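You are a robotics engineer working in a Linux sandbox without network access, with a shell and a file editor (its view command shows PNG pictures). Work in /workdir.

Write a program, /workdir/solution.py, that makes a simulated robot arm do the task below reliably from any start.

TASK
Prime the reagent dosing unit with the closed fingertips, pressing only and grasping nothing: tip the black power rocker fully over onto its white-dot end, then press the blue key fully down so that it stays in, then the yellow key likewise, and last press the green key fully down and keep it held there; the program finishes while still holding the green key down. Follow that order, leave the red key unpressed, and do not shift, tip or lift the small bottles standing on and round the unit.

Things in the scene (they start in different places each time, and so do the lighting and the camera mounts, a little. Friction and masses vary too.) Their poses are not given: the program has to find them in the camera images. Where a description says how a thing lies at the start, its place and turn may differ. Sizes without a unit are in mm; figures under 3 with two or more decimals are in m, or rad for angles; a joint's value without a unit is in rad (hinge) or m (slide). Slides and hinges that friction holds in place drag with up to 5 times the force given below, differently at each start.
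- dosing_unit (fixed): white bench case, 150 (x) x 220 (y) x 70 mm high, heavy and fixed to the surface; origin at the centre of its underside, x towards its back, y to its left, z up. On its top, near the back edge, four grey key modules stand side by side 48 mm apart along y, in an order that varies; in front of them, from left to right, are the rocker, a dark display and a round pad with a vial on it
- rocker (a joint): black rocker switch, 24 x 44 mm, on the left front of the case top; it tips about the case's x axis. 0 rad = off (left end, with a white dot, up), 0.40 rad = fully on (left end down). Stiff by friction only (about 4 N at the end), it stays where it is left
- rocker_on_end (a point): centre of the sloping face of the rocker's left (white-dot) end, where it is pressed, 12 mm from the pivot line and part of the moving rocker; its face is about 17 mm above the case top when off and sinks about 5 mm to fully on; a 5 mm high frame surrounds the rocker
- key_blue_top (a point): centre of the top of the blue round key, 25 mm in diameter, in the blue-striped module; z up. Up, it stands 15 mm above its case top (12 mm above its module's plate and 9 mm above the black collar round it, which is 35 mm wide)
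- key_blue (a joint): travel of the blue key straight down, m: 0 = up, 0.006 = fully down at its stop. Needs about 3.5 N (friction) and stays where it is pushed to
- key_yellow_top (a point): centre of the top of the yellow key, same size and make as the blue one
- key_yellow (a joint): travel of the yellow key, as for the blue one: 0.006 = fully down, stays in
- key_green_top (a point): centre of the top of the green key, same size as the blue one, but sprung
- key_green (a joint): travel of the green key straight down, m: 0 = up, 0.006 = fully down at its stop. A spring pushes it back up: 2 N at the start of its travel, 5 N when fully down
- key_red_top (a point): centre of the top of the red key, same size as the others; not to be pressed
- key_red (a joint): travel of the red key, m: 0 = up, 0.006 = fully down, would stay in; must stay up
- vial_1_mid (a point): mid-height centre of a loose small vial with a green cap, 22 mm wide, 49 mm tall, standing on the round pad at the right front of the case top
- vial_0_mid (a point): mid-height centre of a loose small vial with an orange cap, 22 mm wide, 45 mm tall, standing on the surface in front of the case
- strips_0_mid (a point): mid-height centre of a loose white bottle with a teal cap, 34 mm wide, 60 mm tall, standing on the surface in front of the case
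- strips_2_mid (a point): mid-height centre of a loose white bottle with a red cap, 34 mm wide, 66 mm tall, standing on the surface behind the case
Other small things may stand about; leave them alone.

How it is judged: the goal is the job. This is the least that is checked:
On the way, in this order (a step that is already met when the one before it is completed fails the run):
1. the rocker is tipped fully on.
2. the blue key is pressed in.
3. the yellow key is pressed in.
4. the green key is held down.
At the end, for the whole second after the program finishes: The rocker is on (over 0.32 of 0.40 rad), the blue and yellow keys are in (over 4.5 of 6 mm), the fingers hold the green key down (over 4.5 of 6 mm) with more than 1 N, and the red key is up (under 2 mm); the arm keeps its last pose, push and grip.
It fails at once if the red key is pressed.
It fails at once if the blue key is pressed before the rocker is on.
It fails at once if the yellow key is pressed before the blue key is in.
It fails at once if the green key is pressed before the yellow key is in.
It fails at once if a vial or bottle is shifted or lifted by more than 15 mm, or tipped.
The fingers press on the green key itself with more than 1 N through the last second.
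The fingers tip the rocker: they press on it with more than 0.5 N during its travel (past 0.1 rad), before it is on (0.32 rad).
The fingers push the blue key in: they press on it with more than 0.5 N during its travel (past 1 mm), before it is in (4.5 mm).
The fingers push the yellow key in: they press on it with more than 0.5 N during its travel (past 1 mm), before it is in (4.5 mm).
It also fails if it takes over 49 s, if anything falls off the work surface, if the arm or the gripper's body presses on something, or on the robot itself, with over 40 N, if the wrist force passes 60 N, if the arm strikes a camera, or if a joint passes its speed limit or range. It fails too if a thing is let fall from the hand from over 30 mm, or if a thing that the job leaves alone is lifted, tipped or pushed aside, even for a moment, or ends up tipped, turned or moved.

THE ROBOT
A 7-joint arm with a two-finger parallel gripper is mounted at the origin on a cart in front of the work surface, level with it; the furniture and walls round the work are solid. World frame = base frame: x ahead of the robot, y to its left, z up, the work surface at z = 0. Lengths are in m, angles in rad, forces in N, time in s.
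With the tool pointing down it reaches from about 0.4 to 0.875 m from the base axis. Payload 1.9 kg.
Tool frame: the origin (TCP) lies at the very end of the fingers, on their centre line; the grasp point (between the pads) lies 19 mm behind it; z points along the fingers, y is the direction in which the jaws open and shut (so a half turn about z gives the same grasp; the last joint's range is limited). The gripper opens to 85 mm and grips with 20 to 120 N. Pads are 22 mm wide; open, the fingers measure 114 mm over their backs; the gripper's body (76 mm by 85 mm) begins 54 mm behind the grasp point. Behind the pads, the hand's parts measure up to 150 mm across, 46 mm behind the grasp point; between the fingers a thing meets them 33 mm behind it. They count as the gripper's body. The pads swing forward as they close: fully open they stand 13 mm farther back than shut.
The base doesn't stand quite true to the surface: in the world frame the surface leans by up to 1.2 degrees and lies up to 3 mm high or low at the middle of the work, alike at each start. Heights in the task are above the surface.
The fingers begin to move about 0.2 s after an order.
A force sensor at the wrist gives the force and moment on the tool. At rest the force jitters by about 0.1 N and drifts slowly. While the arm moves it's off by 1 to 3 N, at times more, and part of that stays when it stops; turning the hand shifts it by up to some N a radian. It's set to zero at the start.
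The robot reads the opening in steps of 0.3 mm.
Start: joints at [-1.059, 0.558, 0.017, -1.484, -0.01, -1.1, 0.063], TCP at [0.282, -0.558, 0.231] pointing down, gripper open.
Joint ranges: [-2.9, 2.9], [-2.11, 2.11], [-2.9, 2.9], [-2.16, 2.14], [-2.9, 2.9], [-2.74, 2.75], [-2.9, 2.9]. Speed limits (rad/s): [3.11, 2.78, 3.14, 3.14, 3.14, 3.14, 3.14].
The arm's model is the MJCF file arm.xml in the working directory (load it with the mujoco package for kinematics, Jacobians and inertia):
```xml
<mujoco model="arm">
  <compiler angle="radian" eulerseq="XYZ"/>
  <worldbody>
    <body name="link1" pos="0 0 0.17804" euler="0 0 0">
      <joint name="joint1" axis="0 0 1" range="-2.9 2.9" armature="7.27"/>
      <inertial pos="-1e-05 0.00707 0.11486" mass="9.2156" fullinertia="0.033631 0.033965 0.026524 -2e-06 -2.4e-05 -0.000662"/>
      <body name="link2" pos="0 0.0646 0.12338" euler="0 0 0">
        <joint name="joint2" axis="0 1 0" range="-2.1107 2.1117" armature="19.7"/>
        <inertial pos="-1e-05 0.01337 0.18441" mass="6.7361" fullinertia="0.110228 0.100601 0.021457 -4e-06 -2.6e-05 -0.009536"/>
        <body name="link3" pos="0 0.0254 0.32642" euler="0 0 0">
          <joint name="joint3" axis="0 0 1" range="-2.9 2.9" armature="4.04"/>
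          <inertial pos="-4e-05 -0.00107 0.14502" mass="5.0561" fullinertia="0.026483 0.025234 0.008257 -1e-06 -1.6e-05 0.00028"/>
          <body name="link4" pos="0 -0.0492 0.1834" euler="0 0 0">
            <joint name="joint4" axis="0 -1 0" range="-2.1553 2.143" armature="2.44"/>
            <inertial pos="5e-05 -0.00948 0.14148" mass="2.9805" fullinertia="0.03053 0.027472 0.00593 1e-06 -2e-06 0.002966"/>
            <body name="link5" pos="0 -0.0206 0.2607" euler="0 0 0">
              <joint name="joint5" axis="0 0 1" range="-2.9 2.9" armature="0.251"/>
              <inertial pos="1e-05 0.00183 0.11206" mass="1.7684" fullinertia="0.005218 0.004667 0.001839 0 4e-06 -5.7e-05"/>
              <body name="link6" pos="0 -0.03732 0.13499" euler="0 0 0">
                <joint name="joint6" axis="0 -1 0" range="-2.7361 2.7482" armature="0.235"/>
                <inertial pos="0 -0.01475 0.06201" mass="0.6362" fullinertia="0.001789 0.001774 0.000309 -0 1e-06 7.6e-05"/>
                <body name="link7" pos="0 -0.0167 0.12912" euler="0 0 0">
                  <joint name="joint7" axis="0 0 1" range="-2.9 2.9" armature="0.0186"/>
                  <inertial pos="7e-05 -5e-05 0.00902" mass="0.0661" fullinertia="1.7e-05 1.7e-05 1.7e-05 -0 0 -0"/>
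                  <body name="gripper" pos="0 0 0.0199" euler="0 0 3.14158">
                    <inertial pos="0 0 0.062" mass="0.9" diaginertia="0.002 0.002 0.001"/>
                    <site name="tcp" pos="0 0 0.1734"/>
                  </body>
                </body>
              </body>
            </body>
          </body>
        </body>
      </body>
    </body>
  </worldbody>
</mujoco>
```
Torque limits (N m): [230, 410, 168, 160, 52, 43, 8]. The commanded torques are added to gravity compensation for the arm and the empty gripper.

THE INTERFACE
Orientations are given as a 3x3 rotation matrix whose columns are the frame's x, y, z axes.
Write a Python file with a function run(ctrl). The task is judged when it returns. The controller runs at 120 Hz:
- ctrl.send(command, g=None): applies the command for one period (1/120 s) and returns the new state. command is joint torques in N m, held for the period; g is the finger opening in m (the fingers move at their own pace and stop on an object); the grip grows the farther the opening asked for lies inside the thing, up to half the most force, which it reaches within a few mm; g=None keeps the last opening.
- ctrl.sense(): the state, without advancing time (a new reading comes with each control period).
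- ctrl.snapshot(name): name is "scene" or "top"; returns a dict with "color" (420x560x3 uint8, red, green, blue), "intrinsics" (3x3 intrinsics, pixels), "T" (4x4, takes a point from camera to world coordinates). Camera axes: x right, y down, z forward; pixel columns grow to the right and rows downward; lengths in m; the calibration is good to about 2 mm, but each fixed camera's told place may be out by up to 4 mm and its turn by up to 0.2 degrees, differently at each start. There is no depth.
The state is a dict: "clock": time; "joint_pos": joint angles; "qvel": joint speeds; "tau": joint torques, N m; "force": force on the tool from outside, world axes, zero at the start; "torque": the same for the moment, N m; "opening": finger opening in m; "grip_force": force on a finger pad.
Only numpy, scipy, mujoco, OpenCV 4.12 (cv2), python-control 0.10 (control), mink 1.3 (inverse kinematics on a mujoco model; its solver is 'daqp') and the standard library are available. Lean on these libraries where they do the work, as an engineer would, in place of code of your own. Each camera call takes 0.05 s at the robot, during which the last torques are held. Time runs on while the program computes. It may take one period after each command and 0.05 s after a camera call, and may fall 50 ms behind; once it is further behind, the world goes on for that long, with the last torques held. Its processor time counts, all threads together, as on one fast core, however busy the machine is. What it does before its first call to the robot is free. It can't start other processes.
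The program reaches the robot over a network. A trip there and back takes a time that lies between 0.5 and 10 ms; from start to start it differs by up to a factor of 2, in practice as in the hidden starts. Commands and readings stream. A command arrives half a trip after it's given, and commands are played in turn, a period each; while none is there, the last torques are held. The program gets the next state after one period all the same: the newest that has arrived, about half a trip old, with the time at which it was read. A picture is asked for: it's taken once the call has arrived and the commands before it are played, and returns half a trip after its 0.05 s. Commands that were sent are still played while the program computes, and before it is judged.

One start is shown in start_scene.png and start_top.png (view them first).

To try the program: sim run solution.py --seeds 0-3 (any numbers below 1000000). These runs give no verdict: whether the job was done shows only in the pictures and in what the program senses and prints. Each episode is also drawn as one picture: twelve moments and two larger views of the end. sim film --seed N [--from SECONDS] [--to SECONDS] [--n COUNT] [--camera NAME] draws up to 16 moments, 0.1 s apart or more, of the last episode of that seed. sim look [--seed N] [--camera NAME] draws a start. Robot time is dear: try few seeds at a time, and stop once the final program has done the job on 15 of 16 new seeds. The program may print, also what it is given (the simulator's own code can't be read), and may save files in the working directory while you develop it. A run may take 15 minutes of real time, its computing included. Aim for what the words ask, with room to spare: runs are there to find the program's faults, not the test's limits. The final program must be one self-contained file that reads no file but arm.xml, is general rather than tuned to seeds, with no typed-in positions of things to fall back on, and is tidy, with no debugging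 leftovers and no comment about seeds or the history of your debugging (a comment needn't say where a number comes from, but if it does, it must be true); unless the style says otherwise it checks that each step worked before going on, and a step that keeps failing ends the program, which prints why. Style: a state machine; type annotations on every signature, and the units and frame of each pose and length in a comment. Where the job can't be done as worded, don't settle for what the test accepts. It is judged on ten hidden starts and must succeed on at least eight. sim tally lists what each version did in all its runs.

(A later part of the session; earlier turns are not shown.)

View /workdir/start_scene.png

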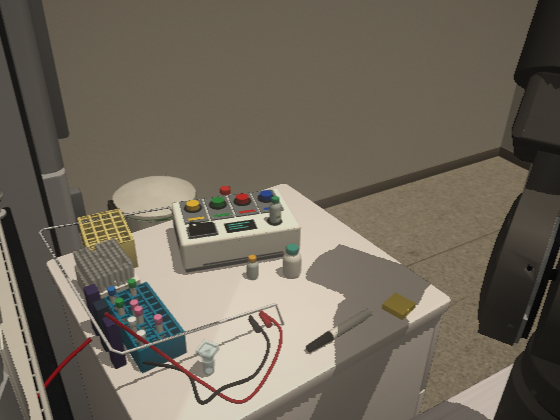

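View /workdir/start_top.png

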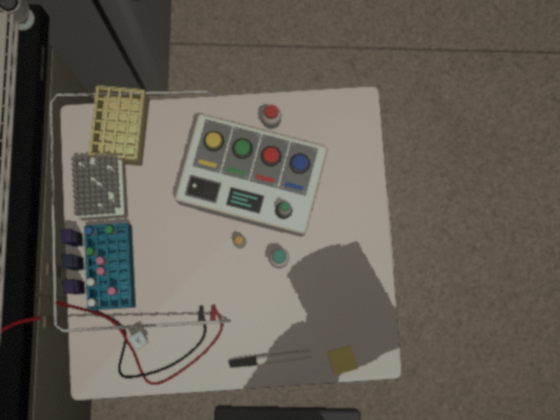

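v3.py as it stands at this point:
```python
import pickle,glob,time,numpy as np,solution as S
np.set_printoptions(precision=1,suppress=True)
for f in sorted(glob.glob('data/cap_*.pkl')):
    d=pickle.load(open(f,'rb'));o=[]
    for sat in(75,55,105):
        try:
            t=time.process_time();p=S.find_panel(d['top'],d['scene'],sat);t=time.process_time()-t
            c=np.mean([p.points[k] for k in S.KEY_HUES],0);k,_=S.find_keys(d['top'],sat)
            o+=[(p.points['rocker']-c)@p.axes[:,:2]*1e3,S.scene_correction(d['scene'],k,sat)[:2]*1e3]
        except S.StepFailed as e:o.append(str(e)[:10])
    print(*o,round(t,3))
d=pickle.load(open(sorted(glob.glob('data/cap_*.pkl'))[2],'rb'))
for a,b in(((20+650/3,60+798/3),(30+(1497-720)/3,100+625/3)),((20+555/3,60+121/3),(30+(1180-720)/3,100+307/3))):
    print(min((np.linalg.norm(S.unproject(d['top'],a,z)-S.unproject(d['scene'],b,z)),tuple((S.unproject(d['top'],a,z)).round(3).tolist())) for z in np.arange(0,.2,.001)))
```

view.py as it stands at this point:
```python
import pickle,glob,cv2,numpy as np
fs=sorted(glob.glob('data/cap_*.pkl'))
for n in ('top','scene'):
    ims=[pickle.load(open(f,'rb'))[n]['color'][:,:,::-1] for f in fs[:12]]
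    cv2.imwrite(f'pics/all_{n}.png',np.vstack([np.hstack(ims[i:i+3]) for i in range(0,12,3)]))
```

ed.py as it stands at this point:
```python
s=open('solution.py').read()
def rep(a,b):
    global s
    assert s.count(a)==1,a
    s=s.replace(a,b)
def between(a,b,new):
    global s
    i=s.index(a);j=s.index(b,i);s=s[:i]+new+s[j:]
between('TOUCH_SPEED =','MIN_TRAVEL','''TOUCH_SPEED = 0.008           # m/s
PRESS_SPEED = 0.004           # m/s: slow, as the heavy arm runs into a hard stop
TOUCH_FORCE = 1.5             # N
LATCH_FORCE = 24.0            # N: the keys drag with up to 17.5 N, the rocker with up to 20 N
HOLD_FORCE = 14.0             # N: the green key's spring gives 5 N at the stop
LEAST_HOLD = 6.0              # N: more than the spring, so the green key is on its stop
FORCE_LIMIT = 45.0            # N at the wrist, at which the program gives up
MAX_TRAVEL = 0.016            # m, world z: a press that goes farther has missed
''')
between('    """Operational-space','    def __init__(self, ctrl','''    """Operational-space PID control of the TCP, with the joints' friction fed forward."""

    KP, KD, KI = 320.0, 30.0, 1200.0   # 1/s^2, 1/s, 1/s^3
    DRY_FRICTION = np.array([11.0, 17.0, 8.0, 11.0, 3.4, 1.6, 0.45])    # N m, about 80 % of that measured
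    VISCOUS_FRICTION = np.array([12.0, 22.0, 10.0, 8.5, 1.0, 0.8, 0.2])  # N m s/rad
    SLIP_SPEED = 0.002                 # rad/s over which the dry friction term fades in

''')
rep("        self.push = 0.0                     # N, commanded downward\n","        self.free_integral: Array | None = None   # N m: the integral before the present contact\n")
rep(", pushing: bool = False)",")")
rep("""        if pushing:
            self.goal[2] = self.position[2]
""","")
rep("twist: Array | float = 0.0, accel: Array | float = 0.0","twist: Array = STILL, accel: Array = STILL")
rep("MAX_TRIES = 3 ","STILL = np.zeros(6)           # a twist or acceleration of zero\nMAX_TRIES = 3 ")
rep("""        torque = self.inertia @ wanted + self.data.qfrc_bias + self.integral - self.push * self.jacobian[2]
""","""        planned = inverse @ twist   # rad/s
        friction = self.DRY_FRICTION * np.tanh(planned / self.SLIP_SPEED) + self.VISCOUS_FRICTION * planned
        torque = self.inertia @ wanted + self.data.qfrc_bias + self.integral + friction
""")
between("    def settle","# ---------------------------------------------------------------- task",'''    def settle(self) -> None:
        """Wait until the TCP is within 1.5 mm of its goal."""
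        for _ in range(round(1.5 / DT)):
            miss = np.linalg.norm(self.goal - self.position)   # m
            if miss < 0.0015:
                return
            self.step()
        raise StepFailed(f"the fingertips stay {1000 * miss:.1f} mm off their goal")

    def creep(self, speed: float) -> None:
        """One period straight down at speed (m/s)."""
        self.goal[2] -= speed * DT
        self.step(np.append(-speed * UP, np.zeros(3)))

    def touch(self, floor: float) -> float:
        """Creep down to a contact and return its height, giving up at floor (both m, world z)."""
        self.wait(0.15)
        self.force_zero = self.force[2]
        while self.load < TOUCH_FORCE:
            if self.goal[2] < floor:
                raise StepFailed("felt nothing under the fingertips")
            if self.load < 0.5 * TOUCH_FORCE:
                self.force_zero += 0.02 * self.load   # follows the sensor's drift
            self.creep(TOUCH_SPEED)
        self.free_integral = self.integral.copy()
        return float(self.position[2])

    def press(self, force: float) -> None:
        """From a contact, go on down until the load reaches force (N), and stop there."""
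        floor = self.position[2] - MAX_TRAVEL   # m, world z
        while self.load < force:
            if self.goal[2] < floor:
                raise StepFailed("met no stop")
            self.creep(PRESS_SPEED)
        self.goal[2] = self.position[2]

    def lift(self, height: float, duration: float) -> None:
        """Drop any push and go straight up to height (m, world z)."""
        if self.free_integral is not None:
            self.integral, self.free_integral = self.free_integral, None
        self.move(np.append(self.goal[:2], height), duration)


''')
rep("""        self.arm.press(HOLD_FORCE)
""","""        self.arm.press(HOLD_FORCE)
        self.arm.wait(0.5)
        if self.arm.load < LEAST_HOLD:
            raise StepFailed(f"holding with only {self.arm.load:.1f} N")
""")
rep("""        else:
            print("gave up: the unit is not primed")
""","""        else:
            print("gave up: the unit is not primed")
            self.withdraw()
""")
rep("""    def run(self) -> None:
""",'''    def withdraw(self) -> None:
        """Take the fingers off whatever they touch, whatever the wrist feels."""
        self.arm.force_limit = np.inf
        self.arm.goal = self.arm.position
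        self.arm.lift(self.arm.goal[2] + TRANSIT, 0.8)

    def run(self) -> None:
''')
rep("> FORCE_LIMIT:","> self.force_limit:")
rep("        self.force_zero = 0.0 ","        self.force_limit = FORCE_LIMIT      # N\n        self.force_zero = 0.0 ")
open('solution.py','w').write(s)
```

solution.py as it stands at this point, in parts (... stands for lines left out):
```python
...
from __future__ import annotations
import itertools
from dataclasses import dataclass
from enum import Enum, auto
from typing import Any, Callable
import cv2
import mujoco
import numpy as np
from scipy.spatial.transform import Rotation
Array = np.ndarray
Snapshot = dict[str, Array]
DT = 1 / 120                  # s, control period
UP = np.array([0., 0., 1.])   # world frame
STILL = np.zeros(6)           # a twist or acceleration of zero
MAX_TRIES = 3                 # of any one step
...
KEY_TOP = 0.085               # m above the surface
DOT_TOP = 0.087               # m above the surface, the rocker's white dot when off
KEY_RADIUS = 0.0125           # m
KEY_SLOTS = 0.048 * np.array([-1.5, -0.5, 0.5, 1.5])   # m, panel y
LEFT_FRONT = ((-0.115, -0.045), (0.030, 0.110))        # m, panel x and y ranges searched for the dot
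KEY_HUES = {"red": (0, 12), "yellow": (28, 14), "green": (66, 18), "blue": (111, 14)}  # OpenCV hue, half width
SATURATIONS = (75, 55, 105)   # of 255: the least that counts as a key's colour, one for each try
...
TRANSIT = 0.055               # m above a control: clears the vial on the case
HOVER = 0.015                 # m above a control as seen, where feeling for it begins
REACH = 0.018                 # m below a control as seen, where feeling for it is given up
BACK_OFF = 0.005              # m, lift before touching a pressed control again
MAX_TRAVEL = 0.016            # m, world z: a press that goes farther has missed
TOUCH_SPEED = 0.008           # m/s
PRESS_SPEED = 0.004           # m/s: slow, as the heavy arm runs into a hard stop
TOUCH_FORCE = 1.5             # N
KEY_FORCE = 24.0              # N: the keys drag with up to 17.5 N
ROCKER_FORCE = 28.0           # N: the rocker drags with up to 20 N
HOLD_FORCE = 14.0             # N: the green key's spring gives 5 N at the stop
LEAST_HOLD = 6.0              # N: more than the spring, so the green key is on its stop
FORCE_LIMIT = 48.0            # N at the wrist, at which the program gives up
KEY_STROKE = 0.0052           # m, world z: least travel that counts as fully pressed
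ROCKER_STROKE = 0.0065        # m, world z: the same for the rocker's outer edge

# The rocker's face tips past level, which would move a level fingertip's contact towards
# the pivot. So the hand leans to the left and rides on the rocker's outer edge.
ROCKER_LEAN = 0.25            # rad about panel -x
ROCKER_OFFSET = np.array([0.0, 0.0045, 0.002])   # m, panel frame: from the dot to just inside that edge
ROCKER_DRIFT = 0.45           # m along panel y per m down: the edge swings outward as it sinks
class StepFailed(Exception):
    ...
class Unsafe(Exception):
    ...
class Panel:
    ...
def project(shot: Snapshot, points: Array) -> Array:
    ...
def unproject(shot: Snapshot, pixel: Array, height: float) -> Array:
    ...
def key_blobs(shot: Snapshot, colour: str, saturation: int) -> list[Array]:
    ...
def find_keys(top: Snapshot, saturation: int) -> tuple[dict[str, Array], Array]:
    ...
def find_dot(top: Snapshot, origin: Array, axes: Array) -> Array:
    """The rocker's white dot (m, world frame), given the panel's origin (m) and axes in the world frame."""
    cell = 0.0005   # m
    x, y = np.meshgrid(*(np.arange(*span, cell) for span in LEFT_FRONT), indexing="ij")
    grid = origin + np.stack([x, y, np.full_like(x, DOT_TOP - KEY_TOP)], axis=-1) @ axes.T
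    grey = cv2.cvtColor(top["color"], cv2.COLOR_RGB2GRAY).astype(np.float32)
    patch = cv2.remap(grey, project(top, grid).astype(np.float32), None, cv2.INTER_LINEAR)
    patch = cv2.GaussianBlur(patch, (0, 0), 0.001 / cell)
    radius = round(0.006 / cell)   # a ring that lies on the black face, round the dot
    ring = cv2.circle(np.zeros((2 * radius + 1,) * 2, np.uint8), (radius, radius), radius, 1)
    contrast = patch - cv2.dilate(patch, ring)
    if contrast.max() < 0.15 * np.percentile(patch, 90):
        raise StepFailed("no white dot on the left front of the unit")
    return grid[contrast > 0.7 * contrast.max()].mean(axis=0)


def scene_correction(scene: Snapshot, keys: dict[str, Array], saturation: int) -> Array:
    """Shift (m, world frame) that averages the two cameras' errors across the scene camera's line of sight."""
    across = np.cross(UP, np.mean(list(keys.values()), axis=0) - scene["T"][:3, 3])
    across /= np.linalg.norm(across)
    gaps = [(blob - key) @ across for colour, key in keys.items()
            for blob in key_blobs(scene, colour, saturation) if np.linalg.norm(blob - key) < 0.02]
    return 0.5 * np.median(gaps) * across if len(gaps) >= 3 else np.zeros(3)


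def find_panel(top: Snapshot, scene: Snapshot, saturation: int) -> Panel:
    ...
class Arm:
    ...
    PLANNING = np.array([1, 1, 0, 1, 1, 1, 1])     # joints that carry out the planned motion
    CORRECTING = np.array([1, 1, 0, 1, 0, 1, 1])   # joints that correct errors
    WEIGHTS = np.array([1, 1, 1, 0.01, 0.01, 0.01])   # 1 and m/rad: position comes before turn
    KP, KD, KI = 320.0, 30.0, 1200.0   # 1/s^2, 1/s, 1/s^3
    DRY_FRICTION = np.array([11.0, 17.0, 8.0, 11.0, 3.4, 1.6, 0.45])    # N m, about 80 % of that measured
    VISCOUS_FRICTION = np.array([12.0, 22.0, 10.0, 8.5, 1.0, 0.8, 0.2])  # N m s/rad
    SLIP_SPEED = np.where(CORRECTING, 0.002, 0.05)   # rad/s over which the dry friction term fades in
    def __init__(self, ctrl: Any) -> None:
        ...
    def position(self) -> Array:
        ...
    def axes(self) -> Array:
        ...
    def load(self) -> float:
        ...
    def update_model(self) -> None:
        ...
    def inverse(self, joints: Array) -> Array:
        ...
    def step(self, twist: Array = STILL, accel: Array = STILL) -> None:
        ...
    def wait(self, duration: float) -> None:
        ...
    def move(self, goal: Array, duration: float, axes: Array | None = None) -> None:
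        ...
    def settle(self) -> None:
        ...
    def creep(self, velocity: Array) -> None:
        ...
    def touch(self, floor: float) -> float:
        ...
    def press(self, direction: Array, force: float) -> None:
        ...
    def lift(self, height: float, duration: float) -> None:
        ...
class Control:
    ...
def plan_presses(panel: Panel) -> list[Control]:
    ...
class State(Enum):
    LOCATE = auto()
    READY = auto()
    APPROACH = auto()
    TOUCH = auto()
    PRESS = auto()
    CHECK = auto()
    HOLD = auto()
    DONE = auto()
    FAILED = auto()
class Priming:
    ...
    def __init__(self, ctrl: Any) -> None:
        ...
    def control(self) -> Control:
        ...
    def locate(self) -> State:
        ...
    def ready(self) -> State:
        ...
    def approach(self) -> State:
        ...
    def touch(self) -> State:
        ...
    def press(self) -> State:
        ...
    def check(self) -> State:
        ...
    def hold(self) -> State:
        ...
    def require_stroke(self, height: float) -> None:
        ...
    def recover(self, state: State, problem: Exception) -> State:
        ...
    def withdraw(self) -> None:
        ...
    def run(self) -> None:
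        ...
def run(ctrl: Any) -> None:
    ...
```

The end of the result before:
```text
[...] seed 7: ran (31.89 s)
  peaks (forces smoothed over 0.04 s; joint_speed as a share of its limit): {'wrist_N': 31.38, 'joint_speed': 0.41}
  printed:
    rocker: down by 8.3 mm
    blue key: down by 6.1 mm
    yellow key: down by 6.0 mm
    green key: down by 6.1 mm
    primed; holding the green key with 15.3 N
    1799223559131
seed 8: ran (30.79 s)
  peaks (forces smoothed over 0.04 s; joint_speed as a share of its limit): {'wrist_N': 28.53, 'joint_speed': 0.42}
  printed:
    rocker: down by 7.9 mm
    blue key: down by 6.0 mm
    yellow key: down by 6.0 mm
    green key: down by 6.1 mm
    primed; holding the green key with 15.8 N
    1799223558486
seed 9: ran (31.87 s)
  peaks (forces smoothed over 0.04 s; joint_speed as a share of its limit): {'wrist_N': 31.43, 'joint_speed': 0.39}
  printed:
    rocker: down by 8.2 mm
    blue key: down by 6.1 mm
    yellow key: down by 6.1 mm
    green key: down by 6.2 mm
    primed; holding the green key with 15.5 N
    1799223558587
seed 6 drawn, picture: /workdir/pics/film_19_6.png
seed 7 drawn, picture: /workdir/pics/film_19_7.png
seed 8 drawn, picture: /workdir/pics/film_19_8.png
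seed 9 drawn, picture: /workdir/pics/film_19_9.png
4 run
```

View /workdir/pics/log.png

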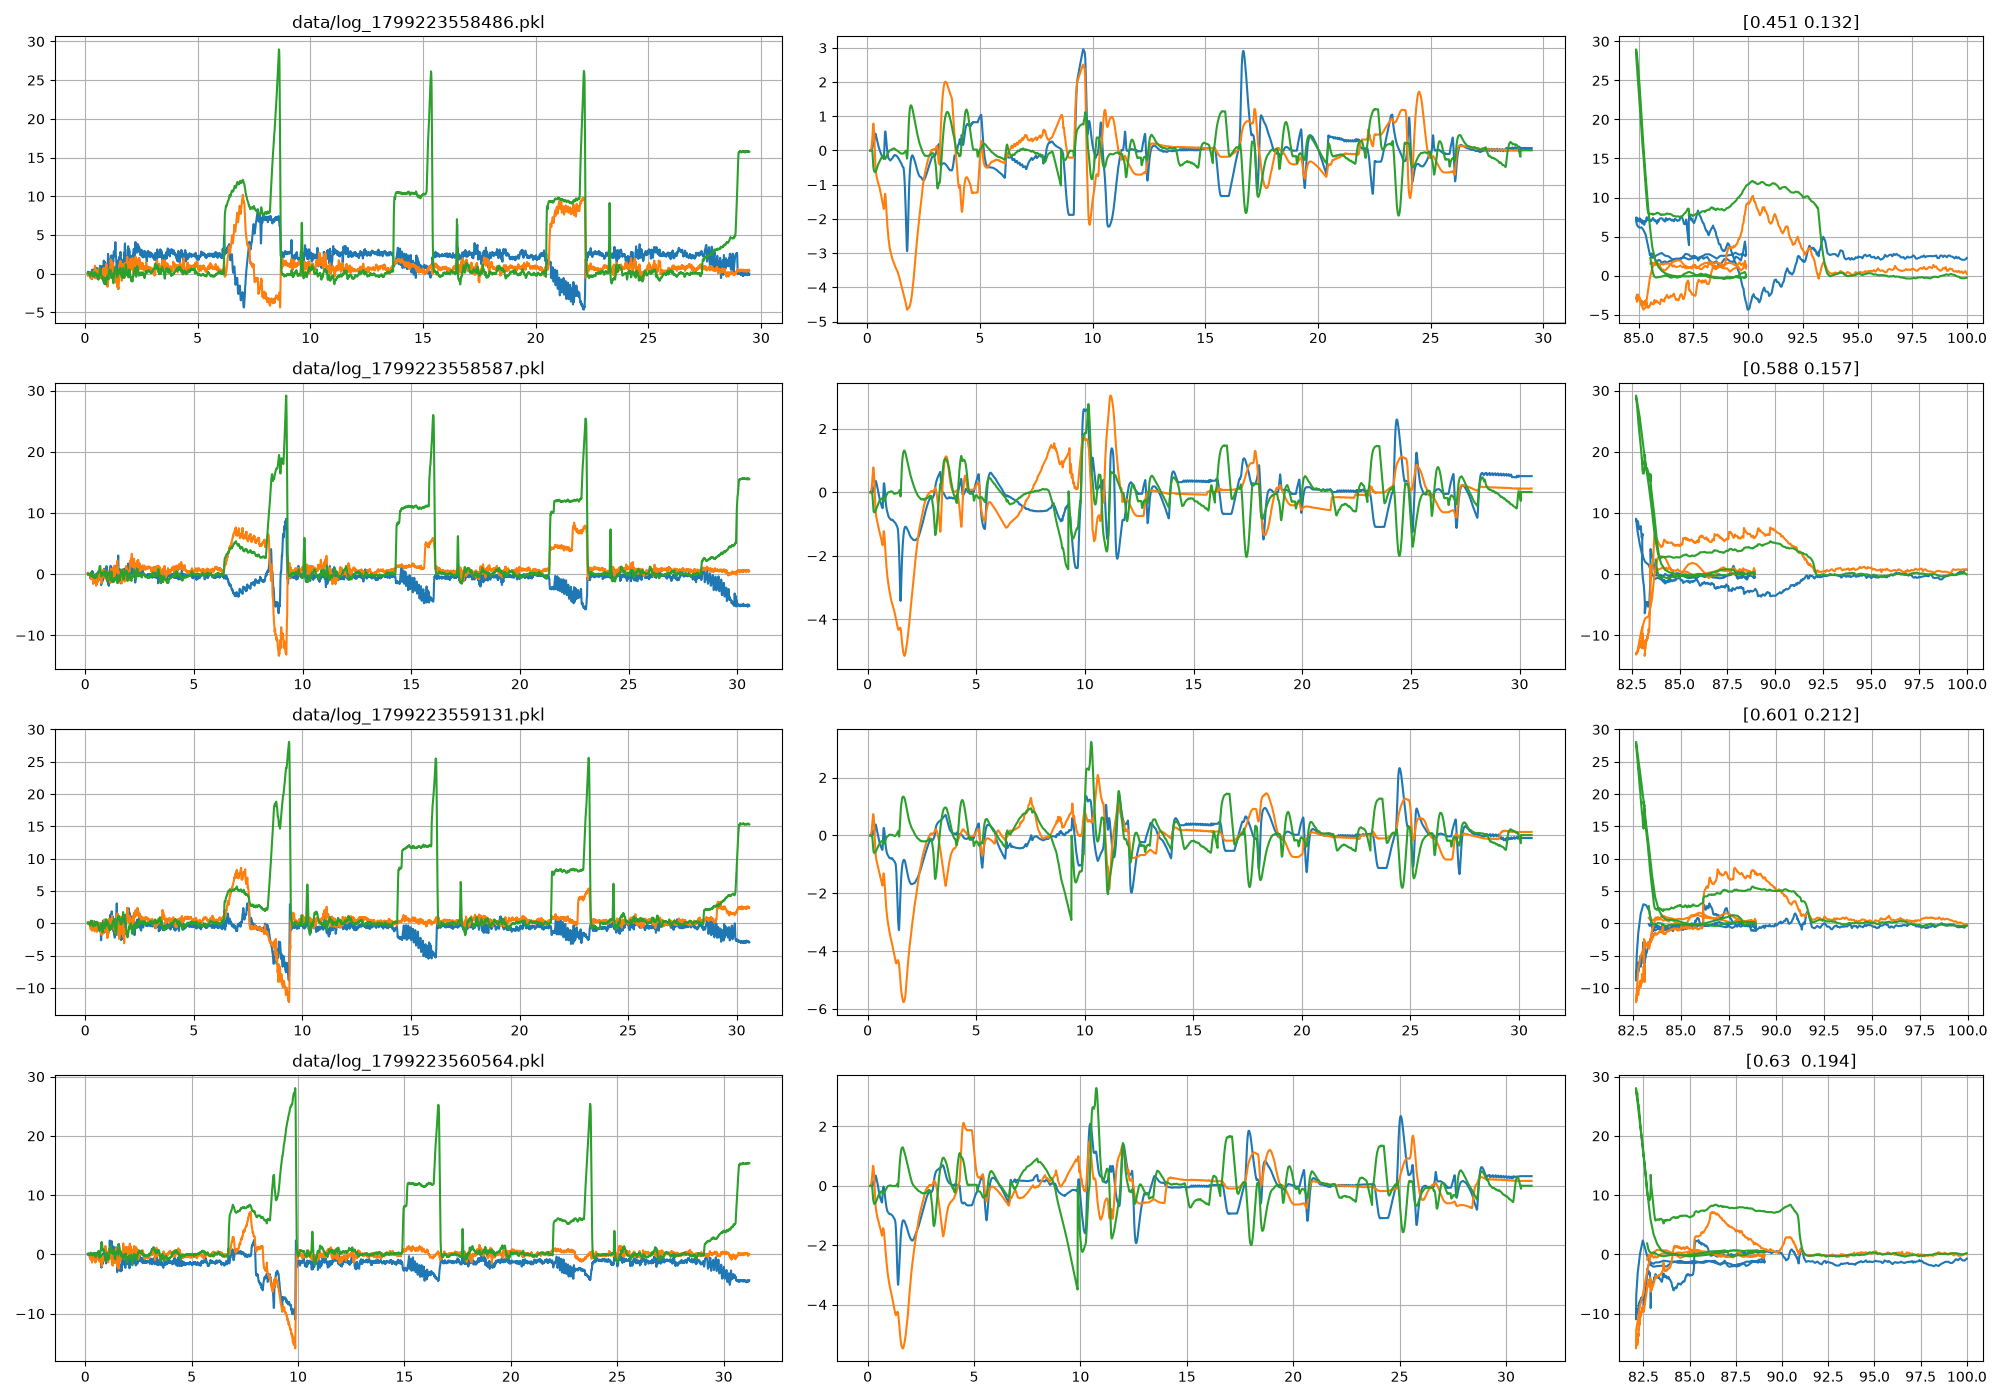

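```bash
cd /workdir; sed -i 's/ROCKER_STROKE = 0.0065/ROCKER_STROKE = 0.0068/' solution.py; cat > v4.py <<'E'
import pickle,glob,numpy as np,cv2,solution as S
rng=np.random.default_rng(0);E=[];tries=[]
for f in sorted(glob.glob('data/cap_*.pkl')):
    d=pickle.load(open(f,'rb'));p0=S.find_panel(d['top'],d['scene'],75)
    for k in range(25):
        sh={}
        for n in('top','scene'):
            im=d[n]['color']*rng.uniform(.55,1.4)*rng.uniform(.88,1.12,3)
            if k%2:
                c=S.project(d[n],p0.dot)+rng.normal(0,30,2);a=rng.uniform(0,7);v,u=np.mgrid[:420,:560]
                im=im*cv2.GaussianBlur(np.where((u-c[0])*np.cos(a)+(v-c[1])*np.sin(a)>0,.5,1.),(0,0),1)[...,None]
            sh[n]={**d[n],'color':np.clip(im+rng.normal(0,2,im.shape),0,255).astype(np.uint8)}
        for i,s in enumerate(S.SATURATIONS):
            try:p=S.find_panel(sh['top'],sh['scene'],s);break
            except S.StepFailed as e:p=None;why=e
        tries.append(i if p else 9)
        if p:E.append([np.linalg.norm(p.dot-p0.dot),max(np.linalg.norm(p.keys[c]-p0.keys[c]) for c in p.keys)])
        else:print(f,k,why)
print(np.unique(tries,return_counts=True),np.percentile(E,[50,99,100],axis=0)*1e3)
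E
python v4.py; sed -n '1,60p;150,290p' solution.py; awk 'length>120' solution.py
```

```text
data/cap_1799223097461.pkl 9 no white dot on the left front of the unit
(array([0, 9]), array([299,   1])) [[ 0.11414366  0.30974401]
 [ 2.76274069  1.48081259]
 [29.77805165  3.13259846]]
"""Prime the dosing unit: rocker on, blue key in, yellow key in, green key held down.

The controls are found in the camera images and their heights by touch. Each is
pushed straight down with the shut fingertips, with more force than it can drag.
The rocker and the keys that stay in are then touched again to check that they did.

Units: m, rad, N, s. World frame: the robot's base, z up. Panel frame: origin in
the middle of the row of key tops, x to the unit's back, y to its left, z up.
"""
from __future__ import annotations

import itertools
from dataclasses import dataclass
from enum import Enum, auto
from typing import Any, Callable

import cv2
import mujoco
import numpy as np
from scipy.spatial.transform import Rotation

Array = np.ndarray
Snapshot = dict[str, Array]

DT = 1 / 120                  # s, control period
UP = np.array([0., 0., 1.])   # world frame
STILL = np.zeros(6)           # a twist or acceleration of zero
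MAX_TRIES = 3                 # of any one step

# The unit
KEY_TOP = 0.085               # m above the surface
DOT_TOP = 0.087               # m above the surface, the rocker's white dot when off
KEY_RADIUS = 0.0125           # m
KEY_SLOTS = 0.048 * np.array([-1.5, -0.5, 0.5, 1.5])   # m, panel y
LEFT_FRONT = ((-0.115, -0.045), (0.030, 0.110))        # m, panel x and y ranges searched for the dot
KEY_HUES = {"red": (0, 12), "yellow": (28, 14), "green": (66, 18), "blue": (111, 14)}  # OpenCV hue, half width
SATURATIONS = (75, 55, 105)   # of 255: the least that counts as a key's colour, one for each try

# Motion and pressing
TRANSIT = 0.055               # m above a control: clears the vial on the case
HOVER = 0.015                 # m above a control as seen, where feeling for it begins
REACH = 0.018                 # m below a control as seen, where feeling for it is given up
BACK_OFF = 0.005              # m, lift before touching a pressed control again
MAX_TRAVEL = 0.016            # m, world z: a press that goes farther has missed
TOUCH_SPEED = 0.008           # m/s
PRESS_SPEED = 0.004           # m/s: slow, as the heavy arm runs into a hard stop
TOUCH_FORCE = 1.5             # N
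KEY_FORCE = 24.0              # N: the keys drag with up to 17.5 N
ROCKER_FORCE = 28.0           # N: the rocker drags with up to 20 N
HOLD_FORCE = 14.0             # N: the green key's spring gives 5 N at the stop
LEAST_HOLD = 6.0              # N: more than the spring, so the green key is on its stop
FORCE_LIMIT = 48.0            # N at the wrist, at which the program gives up
KEY_STROKE = 0.0052           # m, world z: least travel that counts as fully pressed
ROCKER_STROKE = 0.0068        # m, world z: the same for the rocker's outer edge

# The rocker's face tips past level, which would move a level fingertip's contact towards
# the pivot. So the hand leans to the left and rides on the rocker's outer edge.
ROCKER_LEAN = 0.25            # rad about panel -x
ROCKER_OFFSET = np.array([0.0, 0.0045, 0.002])   # m, panel frame: from the dot to just inside that edge
ROCKER_DRIFT = 0.45           # m along panel y per m down: the edge swings outward as it sinks

def find_panel(top: Snapshot, scene: Snapshot, saturation: int) -> Panel:
    """Locate the controls; saturation (0-255) is the least that counts as a key's colour."""
    keys, left = find_keys(top, saturation)
    axes = np.column_stack([np.cross(left, UP), left, UP])
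    dot = find_dot(top, np.mean(list(keys.values()), axis=0), axes)
    shift = scene_correction(scene, keys, saturation)
    return Panel(axes, {colour: key + shift for colour, key in keys.items()}, dot + shift)


# ---------------------------------------------------------------- arm

class Arm:
    """Operational-space PID control of the TCP, with the joints' friction fed forward.

    Joints 3 and 5 hardly have to move and would hunt on their friction, so they only follow
    set points of their own: joint 3 stays put and joint 5 gives the planned sideways lean.
    The other five joints correct the TCP's errors.
    """

    PLANNING = np.array([1, 1, 0, 1, 1, 1, 1])     # joints that carry out the planned motion
    CORRECTING = np.array([1, 1, 0, 1, 0, 1, 1])   # joints that correct errors
    WEIGHTS = np.array([1, 1, 1, 0.01, 0.01, 0.01])   # 1 and m/rad: position comes before turn
    KP, KD, KI = 320.0, 30.0, 1200.0   # 1/s^2, 1/s, 1/s^3
    DRY_FRICTION = np.array([11.0, 17.0, 8.0, 11.0, 3.4, 1.6, 0.45])    # N m, about 80 % of that measured
    VISCOUS_FRICTION = np.array([12.0, 22.0, 10.0, 8.5, 1.0, 0.8, 0.2])  # N m s/rad
    SLIP_SPEED = np.where(CORRECTING, 0.002, 0.05)   # rad/s over which the dry friction term fades in

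    def __init__(self, ctrl: Any) -> None:
        self.model = mujoco.MjModel.from_xml_path("arm.xml")
        self.model.opt.gravity[:] = 0   # the robot compensates gravity itself
        self.data = mujoco.MjData(self.model)
        self.ctrl = ctrl
        self.state = ctrl.sense()
        self.posture = np.array(self.state["joint_pos"])   # rad, set points (used for joints 3 and 5)
        self.jacobian = np.zeros((6, 7))
        self.inertia = np.zeros((7, 7))
        self.update_model()
        self.goal = self.position           # m, world frame
        self.goal_axes = self.axes          # world frame
        self.integral = np.zeros(7)         # N m
        self.opening: float | None = None   # m
        self.force = np.zeros(3)            # N, world frame, smoothed
        self.force_limit = FORCE_LIMIT      # N
        self.force_zero = 0.0               # N, world z: the reading out of contact
        self.free_integral: Array | None = None   # N m: the integral before the present contact

    @property
    def position(self) -> Array:
        """The TCP (m, world frame)."""
        return self.data.site("tcp").xpos.copy()

    @property
    def axes(self) -> Array:
        """The tool's axes (world frame)."""
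        return self.data.site("tcp").xmat.reshape(3, 3).copy()

    @property
    def load(self) -> float:
        """Upward contact force on the fingers (N)."""
        return float(self.force[2] - self.force_zero)

    def update_model(self) -> None:
        self.data.qpos[:], self.data.qvel[:] = self.state["joint_pos"], self.state["qvel"]
        mujoco.mj_forward(self.model, self.data)
        mujoco.mj_jacSite(self.model, self.data, self.jacobian[:3], self.jacobian[3:], self.data.site("tcp").id)
        for column, unit in zip(self.inertia, np.eye(7)):
            mujoco.mj_mulM(self.model, self.data, column, unit)

    def inverse(self, joints: Array) -> Array:
        """Weighted least-squares inverse of the Jacobian, using only the joints flagged."""
        return np.linalg.pinv(self.WEIGHTS[:, None] * self.jacobian * joints, rcond=1e-9) * self.WEIGHTS

    def step(self, twist: Array = STILL, accel: Array = STILL) -> None:
        """One period towards the goal, which moves with twist (m/s, rad/s) and accel (their rates), world frame."""
        error = np.append(self.goal - self.position, Rotation.from_matrix(self.goal_axes @ self.axes.T).as_rotvec())
        planner, corrector = self.inverse(self.PLANNING), self.inverse(self.CORRECTING)
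        planned, speed = planner @ twist, self.data.qvel   # rad/s
        self.posture += planned * DT
        wanted = planner @ accel + corrector @ (self.KP * error + self.KD * (twist - self.jacobian @ speed))
        wanted += (1 - self.CORRECTING) * (self.KP * (self.posture - self.data.qpos) + self.KD * (planned - speed))
        self.integral += self.CORRECTING * (self.inertia @ corrector @ error) * self.KI * DT
        friction = self.DRY_FRICTION * np.tanh(planned / self.SLIP_SPEED) + self.VISCOUS_FRICTION * planned
        torque = self.inertia @ wanted + self.data.qfrc_bias + self.integral + friction
        self.state = self.ctrl.send(torque, self.opening)
        self.update_model()
        self.force += 0.4 * (self.state["force"] - self.force)
        if np.linalg.norm(self.force) > self.force_limit:
            raise Unsafe(f"wrist force of {np.linalg.norm(self.force):.0f} N")

    def wait(self, duration: float) -> None:
        for _ in range(round(duration / DT)):
            self.step()

    def move(self, goal: Array, duration: float, axes: Array | None = None) -> None:
        """Minimum-jerk straight move to goal (m, world frame), turning to axes (world frame) if given."""
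        start, start_axes = self.goal.copy(), self.goal_axes
        turn = np.zeros(3) if axes is None else Rotation.from_matrix(axes @ start_axes.T).as_rotvec()
        span = np.append(goal - start, turn)
        for u in np.linspace(0, 1, round(duration / DT) + 1)[1:]:
            done = u ** 3 * (10 - 15 * u + 6 * u ** 2)
            self.goal = start + done * span[:3]
            self.goal_axes = Rotation.from_rotvec(done * turn).as_matrix() @ start_axes
            self.step(span * 30 * (u * (1 - u)) ** 2 / duration, span * 60 * u * (1 - u) * (1 - 2 * u) / duration ** 2)

    def settle(self) -> None:
        """Wait until the TCP is within 1.5 mm of its goal."""
        for _ in range(round(1.5 / DT)):
            miss = np.linalg.norm(self.goal - self.position)   # m
            if miss < 0.0015:
                return
            self.step()
        raise StepFailed(f"the fingertips stay {1000 * miss:.1f} mm off their goal")

    def creep(self, velocity: Array) -> None:
        """One period at a velocity (m/s, world frame)."""
        self.goal += velocity * DT
        self.step(np.append(velocity, np.zeros(3)))

    def touch(self, floor: float) -> float:
        """Creep down to a contact and return its height, giving up at floor (both m, world z)."""
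        self.wait(0.15)
        self.force_zero = self.force[2]
        while self.load < TOUCH_FORCE:
            if self.goal[2] < floor:
                raise StepFailed("felt nothing under the fingertips")
            if self.load < 0.5 * TOUCH_FORCE:
                self.force_zero += 0.02 * self.load   # follows the sensor's drift
            self.creep(-TOUCH_SPEED * UP)
        self.free_integral = self.integral.copy()
        return float(self.position[2])

    def press(self, direction: Array, force: float) -> None:
        """From a contact, go on along direction (world frame) until the load reaches force (N), and stop there."""
        floor = self.position[2] - MAX_TRAVEL   # m, world z
        while self.load < force:
            if self.goal[2] < floor:
                raise StepFailed("met no stop")
            self.creep(PRESS_SPEED * direction)
        self.goal[2] = self.position[2]
```

```bash
cd /workdir; cat > ed3.py <<'E'
exec(open('ed.py').read().split("between('TOUCH_SPEED")[0])
between("    contrast = patch -","\n\ndef scene_correction",'''    contrast = np.log((patch + 10) / (cv2.dilate(patch, ring) + 10))   # a ratio, so that shadows cancel
    peak = np.unravel_index(contrast.argmax(), contrast.shape)
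    if contrast[peak] < 0.15:
        raise StepFailed("no white dot on the left front of the unit")
    _, labels = cv2.connectedComponents((contrast > 0.7 * contrast[peak]).astype(np.uint8))
    return grid[labels == labels[peak]].mean(axis=0)
''')
rep("pushed straight down with the shut fingertips, with more force than it can drag.","pushed slowly down with the shut fingertips, with more force than it can drag.")
rep("""        self.goal[2] = self.position[2]

    def lift""","""        self.goal[2] = self.position[2]   # m, world z

    def lift""")
open('solution.py','w').write(s)
E
python ed3.py; python v4.py; python v3.py 2>/dev/null; python - <<'E'
import pickle,glob,numpy as np,solution as S
for f in sorted(glob.glob('data/cap_*.pkl')):
    d=pickle.load(open(f,'rb'));p=S.find_panel(d['top'],d['scene'],75);print(((p.dot-np.mean(list(p.keys.values()),0))@p.axes*1e3).round(1),end=' ')
E
sim run solution.py --seeds 100-103
```

```text
(array([0]), array([300])) [[0.12855203 0.31001583]
 [1.32653523 1.4795596 ]
 [2.70907151 3.13259846]]
[-78.9  80.7   2. ] [-79.8  81.7   2. ] [-79.6  81.3   2. ] [-79.3  81.8   2. ] [-79.2  80.5   2. ] [-79.   81.5   2. ] [-79.3  82.    2. ] [-79.9  81.9   2. ] [-78.8  81.4   2. ] [-79.7  81.3   2. ] [-79.7  81.4   2. ] [-78.8  81.8   2. ] seed 100: ran (31.31 s)
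  peaks (forces smoothed over 0.04 s; joint_speed as a share of its limit): {'wrist_N': 30.06, 'joint_speed': 0.39}
  printed:
    rocker: down by 8.7 mm
    blue key: down by 6.0 mm
    yellow key: down by 6.1 mm
    green key: down by 6.1 mm
    primed; holding the green key with 15.7 N
seed 101: ran (31.69 s)
  peaks (forces smoothed over 0.04 s; joint_speed as a share of its limit): {'wrist_N': 29.35, 'joint_speed': 0.42}
  printed:
    rocker: down by 8.2 mm
    blue key: down by 6.1 mm
    yellow key: down by 6.0 mm
    green key: down by 6.1 mm
    primed; holding the green key with 15.6 N
seed 102: ran (32.12 s)
  peaks (forces smoothed over 0.04 s; joint_speed as a share of its limit): {'wrist_N': 29.06, 'joint_speed': 0.34}
  printed:
    rocker: down by 8.6 mm
    blue key: down by 6.0 mm
    yellow key: down by 6.0 mm
    green key: down by 6.1 mm
    primed; holding the green key with 14.9 N
seed 103: ran (31.68 s)
  peaks (forces smoothed over 0.04 s; joint_speed as a share of its limit): {'wrist_N': 30.22, 'joint_speed': 0.39}
  printed:
    rocker: down by 8.6 mm
    blue key: down by 6.1 mm
    yellow key: down by 6.0 mm
    green key: down by 6.1 mm
    primed; holding the green key with 15.8 N
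seed 100 drawn, picture: /workdir/pics/film_23_100.png
seed 101 drawn, picture: /workdir/pics/film_23_101.png
seed 102 drawn, picture: /workdir/pics/film_23_102.png
seed 103 drawn, picture: /workdir/pics/film_23_103.png
4 run
```

```bash
cd /workdir; sim run solution.py --seeds 104-109 | grep -v printed
```

View /workdir/pics/film_23_101.png

```text
seed 104: ran (31.43 s)
  peaks (forces smoothed over 0.04 s; joint_speed as a share of its limit): {'wrist_N': 30.52, 'joint_speed': 0.36}
    rocker: down by 8.9 mm
    blue key: down by 6.1 mm
    yellow key: down by 6.0 mm
    green key: down by 6.1 mm
    primed; holding the green key with 15.9 N
seed 105: ran (30.77 s)
  peaks (forces smoothed over 0.04 s; joint_speed as a share of its limit): {'wrist_N': 29.37, 'joint_speed': 0.46}
    rocker: down by 8.6 mm
    blue key: down by 6.0 mm
    yellow key: down by 6.1 mm
    green key: down by 6.0 mm
    primed; holding the green key with 15.7 N
seed 106: ran (31.36 s)
  peaks (forces smoothed over 0.04 s; joint_speed as a share of its limit): {'wrist_N': 31.27, 'joint_speed': 0.36}
    rocker: down by 7.8 mm
    blue key: down by 6.1 mm
    yellow key: down by 6.1 mm
    green key: down by 6.2 mm
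    primed; holding the green key with 15.8 N
seed 107: ran (31.57 s)
  peaks (forces smoothed over 0.04 s; joint_speed as a share of its limit): {'wrist_N': 33.77, 'joint_speed': 0.35}
    rocker: down by 8.4 mm
    blue key: down by 6.0 mm
    yellow key: down by 6.0 mm
    green key: down by 6.1 mm
    primed; holding the green key with 15.5 N
seed 108: ran (31.58 s)
  peaks (forces smoothed over 0.04 s; joint_speed as a share of its limit): {'wrist_N': 31.84, 'joint_speed': 0.38}
    rocker: down by 8.8 mm
    blue key: down by 6.1 mm
    yellow key: down by 6.0 mm
    green key: down by 6.1 mm
    primed; holding the green key with 14.4 N
seed 109: ran (35.53 s)
  peaks (forces smoothed over 0.04 s; joint_speed as a share of its limit): {'wrist_N': 30.44, 'joint_speed': 0.46}
    APPROACH (rocker) failed: the fingertips stay 1.8 mm off their goal
    rocker: down by 9.0 mm
    blue key: down by 6.1 mm
    yellow key: down by 6.1 mm
    green key: down by 6.1 mm
    primed; holding the green key with 16.1 N
seed 104 drawn, picture: /workdir/pics/film_29_104.png
seed 105 drawn, picture: /workdir/pics/film_29_105.png
seed 106 drawn, picture: /workdir/pics/film_29_106.png
seed 107 drawn, picture: /workdir/pics/film_29_107.png
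seed 108 drawn, picture: /workdir/pics/film_29_108.png
seed 109 drawn, picture: /workdir/pics/film_29_109.png
6 run
```

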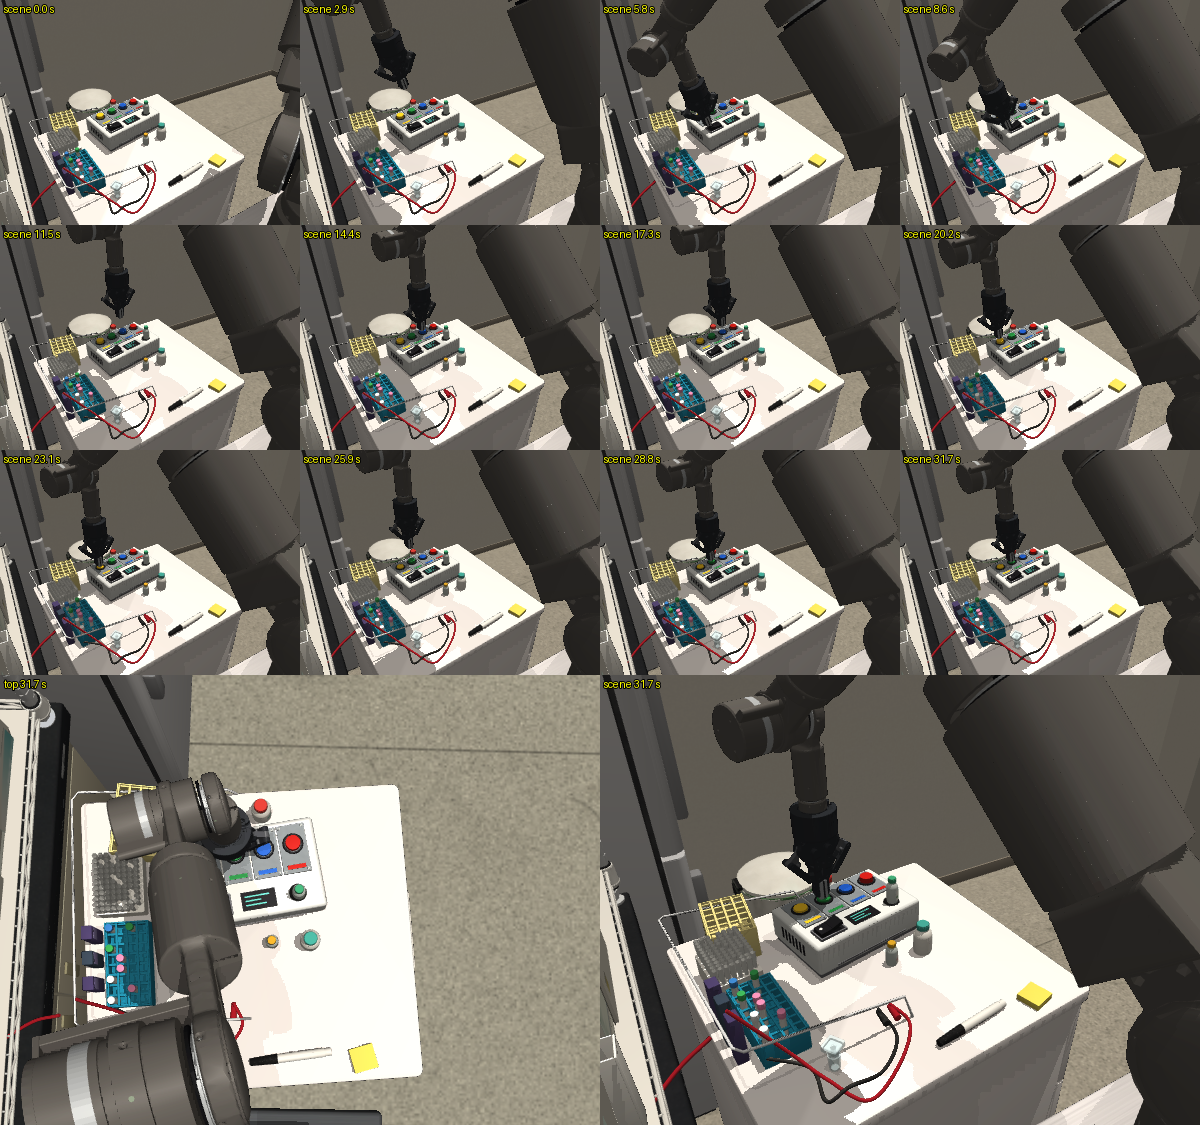

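```bash
cd /workdir; sim run solution.py --seeds 110-115 | grep -v printed; sim tally; python - <<'E'
import glob,cv2,numpy as np
ims=[cv2.imread(glob.glob(f'pics/film_*_{s}.png')[0])[675:,600:][130:340,130:430] for s in range(100,116)]
ims=[cv2.resize(i,None,fx=1.6,fy=1.6,interpolation=cv2.INTER_CUBIC) for i in ims]
cv2.imwrite('pics/ends.png',np.vstack([np.hstack(ims[i:i+4]) for i in range(0,16,4)]))
E
```

View /workdir/pics/ends.png

```text
seed 110: ran (31.17 s)
  peaks (forces smoothed over 0.04 s; joint_speed as a share of its limit): {'wrist_N': 30.53, 'joint_speed': 0.46}
    rocker: down by 8.3 mm
    blue key: down by 6.0 mm
    yellow key: down by 6.0 mm
    green key: down by 6.0 mm
    primed; holding the green key with 15.6 N
seed 111: ran (31.26 s)
  peaks (forces smoothed over 0.04 s; joint_speed as a share of its limit): {'wrist_N': 28.45, 'joint_speed': 0.38}
    rocker: down by 8.4 mm
    blue key: down by 6.0 mm
    yellow key: down by 6.0 mm
    green key: down by 6.0 mm
    primed; holding the green key with 15.2 N
seed 112: ran (32.07 s)
  peaks (forces smoothed over 0.04 s; joint_speed as a share of its limit): {'wrist_N': 30.25, 'joint_speed': 0.35}
    rocker: down by 8.5 mm
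    blue key: down by 6.1 mm
    yellow key: down by 6.0 mm
    green key: down by 6.1 mm
    primed; holding the green key with 15.9 N
seed 113: ran (31.75 s)
  peaks (forces smoothed over 0.04 s; joint_speed as a share of its limit): {'wrist_N': 28.25, 'joint_speed': 0.35}
    rocker: down by 7.9 mm
    blue key: down by 6.1 mm
    yellow key: down by 6.1 mm
    green key: down by 6.1 mm
    primed; holding the green key with 15.6 N
seed 114: ran (31.55 s)
  peaks (forces smoothed over 0.04 s; joint_speed as a share of its limit): {'wrist_N': 32.31, 'joint_speed': 0.4}
    rocker: down by 8.0 mm
    blue key: down by 6.1 mm
    yellow key: down by 6.0 mm
    green key: down by 6.1 mm
    primed; holding the green key with 17.4 N
seed 115: ran (31.81 s)
  peaks (forces smoothed over 0.04 s; joint_speed as a share of its limit): {'wrist_N': 29.71, 'joint_speed': 0.36}
    rocker: down by 8.4 mm
    blue key: down by 6.0 mm
    yellow key: down by 6.0 mm
    green key: down by 6.1 mm
    primed; holding the green key with 16.0 N
seed 110 drawn, picture: /workdir/pics/film_35_110.png
seed 111 drawn, picture: /workdir/pics/film_35_111.png
seed 112 drawn, picture: /workdir/pics/film_35_112.png
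seed 113 drawn, picture: /workdir/pics/film_35_113.png
seed 114 drawn, picture: /workdir/pics/film_35_114.png
seed 115 drawn, picture: /workdir/pics/film_35_115.png
6 run
version 1, capture.py: 12 runs, on seeds 0-11; peak wrist force 0 N, highest fall 0 mm, largest shift of a thing to be left alone 0 mm
version 2, devrun.py: 1 runs, on seeds 0; peak wrist force 55 N, highest fall 0 mm, largest shift of a thing to be left alone 0 mm
version 3, devrun.py: 1 runs, on seeds 0; peak wrist force 29 N, highest fall 0 mm, largest shift of a thing to be left alone 0 mm
version 4, devrun.py: 1 runs, on seeds 0; peak wrist force 32 N, highest fall 0 mm, largest shift of a thing to be left alone 0 mm
version 5, devrun.py: 4 runs, on seeds 6-9; peak wrist force 33 N, highest fall 0 mm, largest shift of a thing to be left alone 0 mm
version 6, solution.py as it stands: 16 runs, on seeds 100-115; peak wrist force 34 N, highest fall 0 mm, largest shift of a thing to be left alone 0 mm
```

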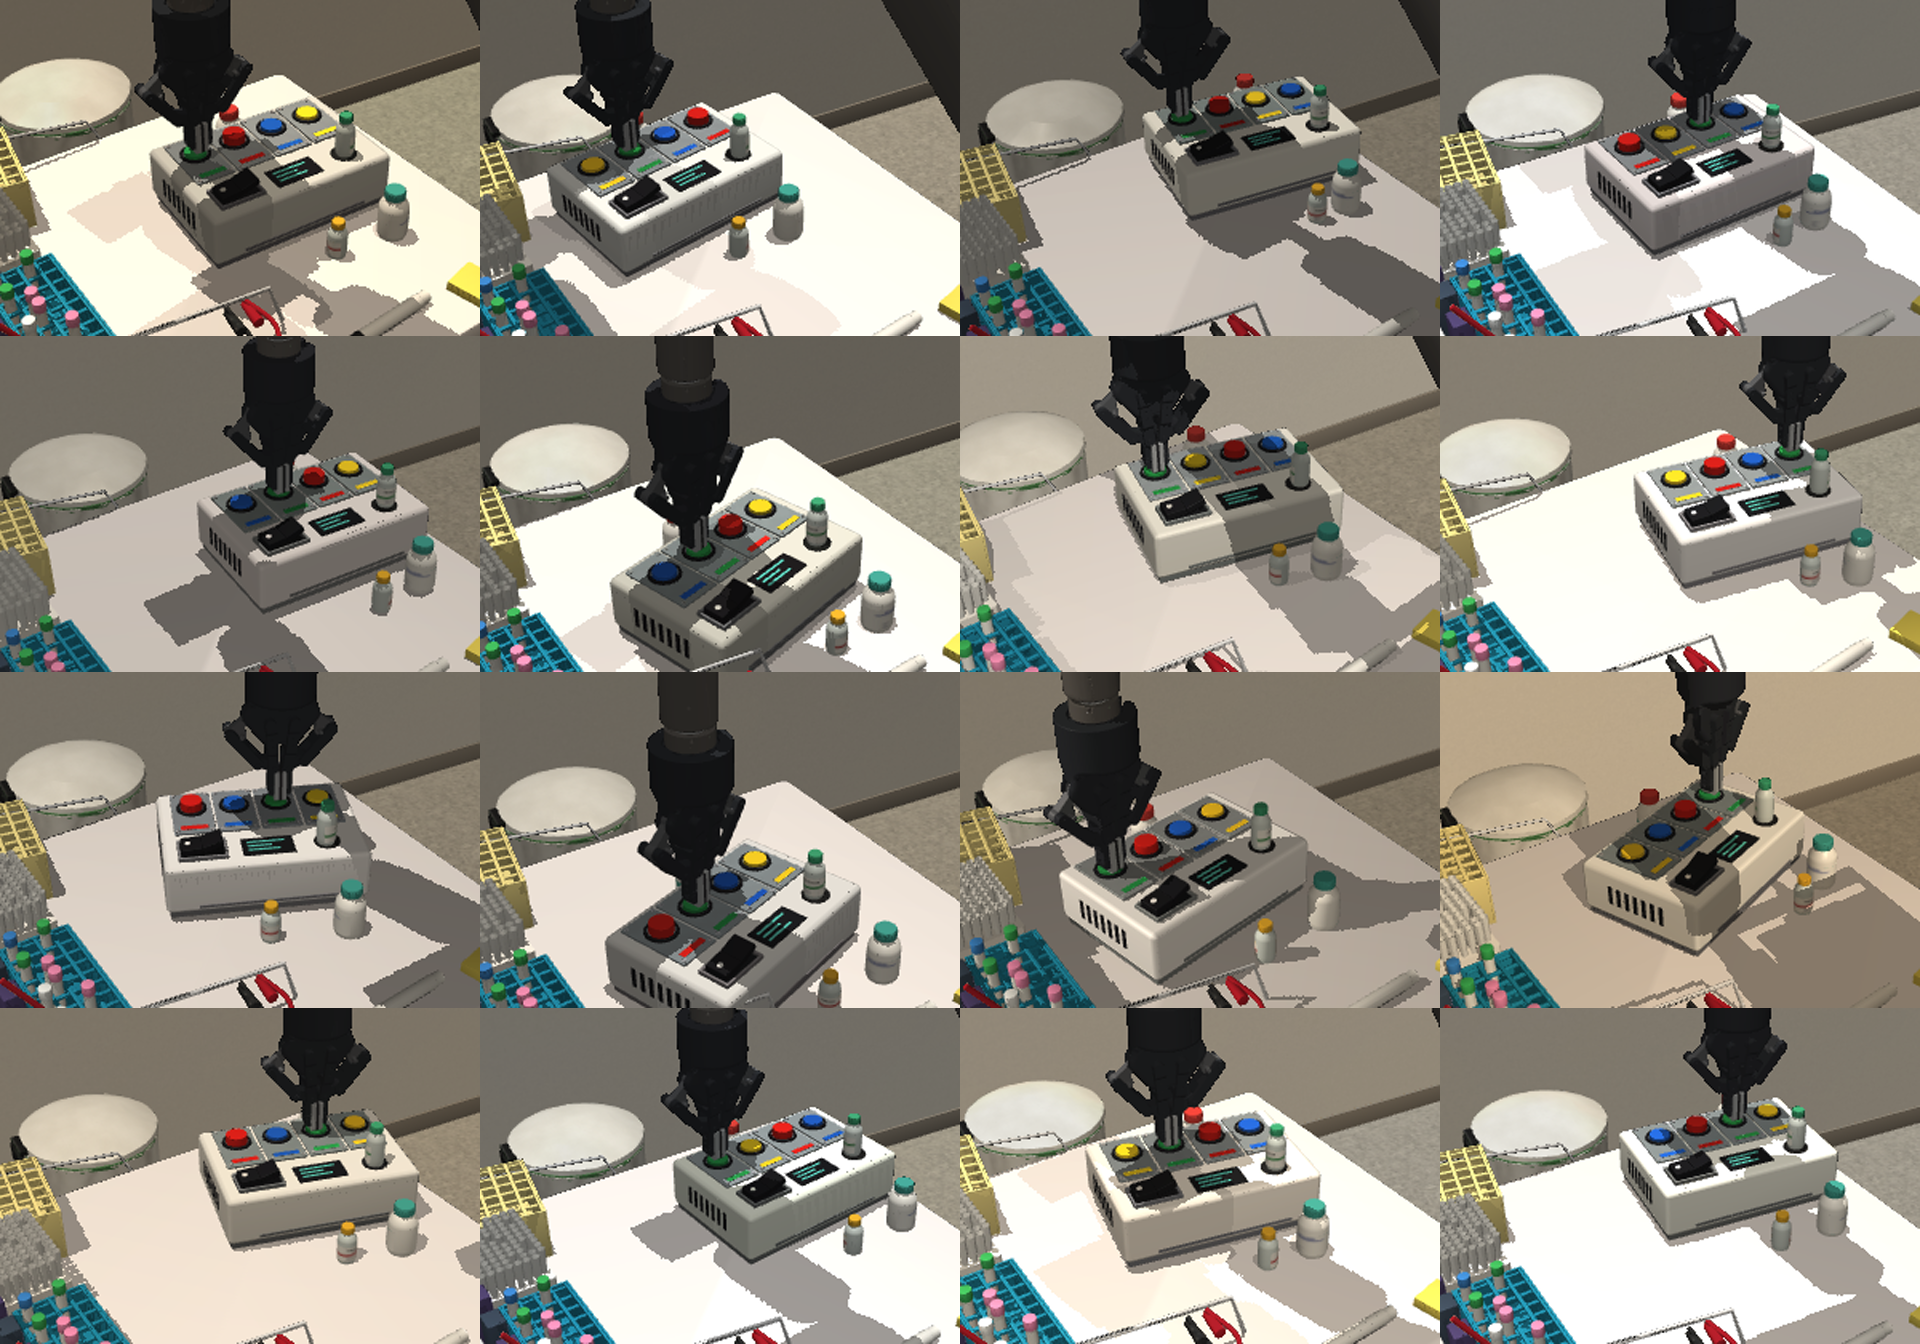

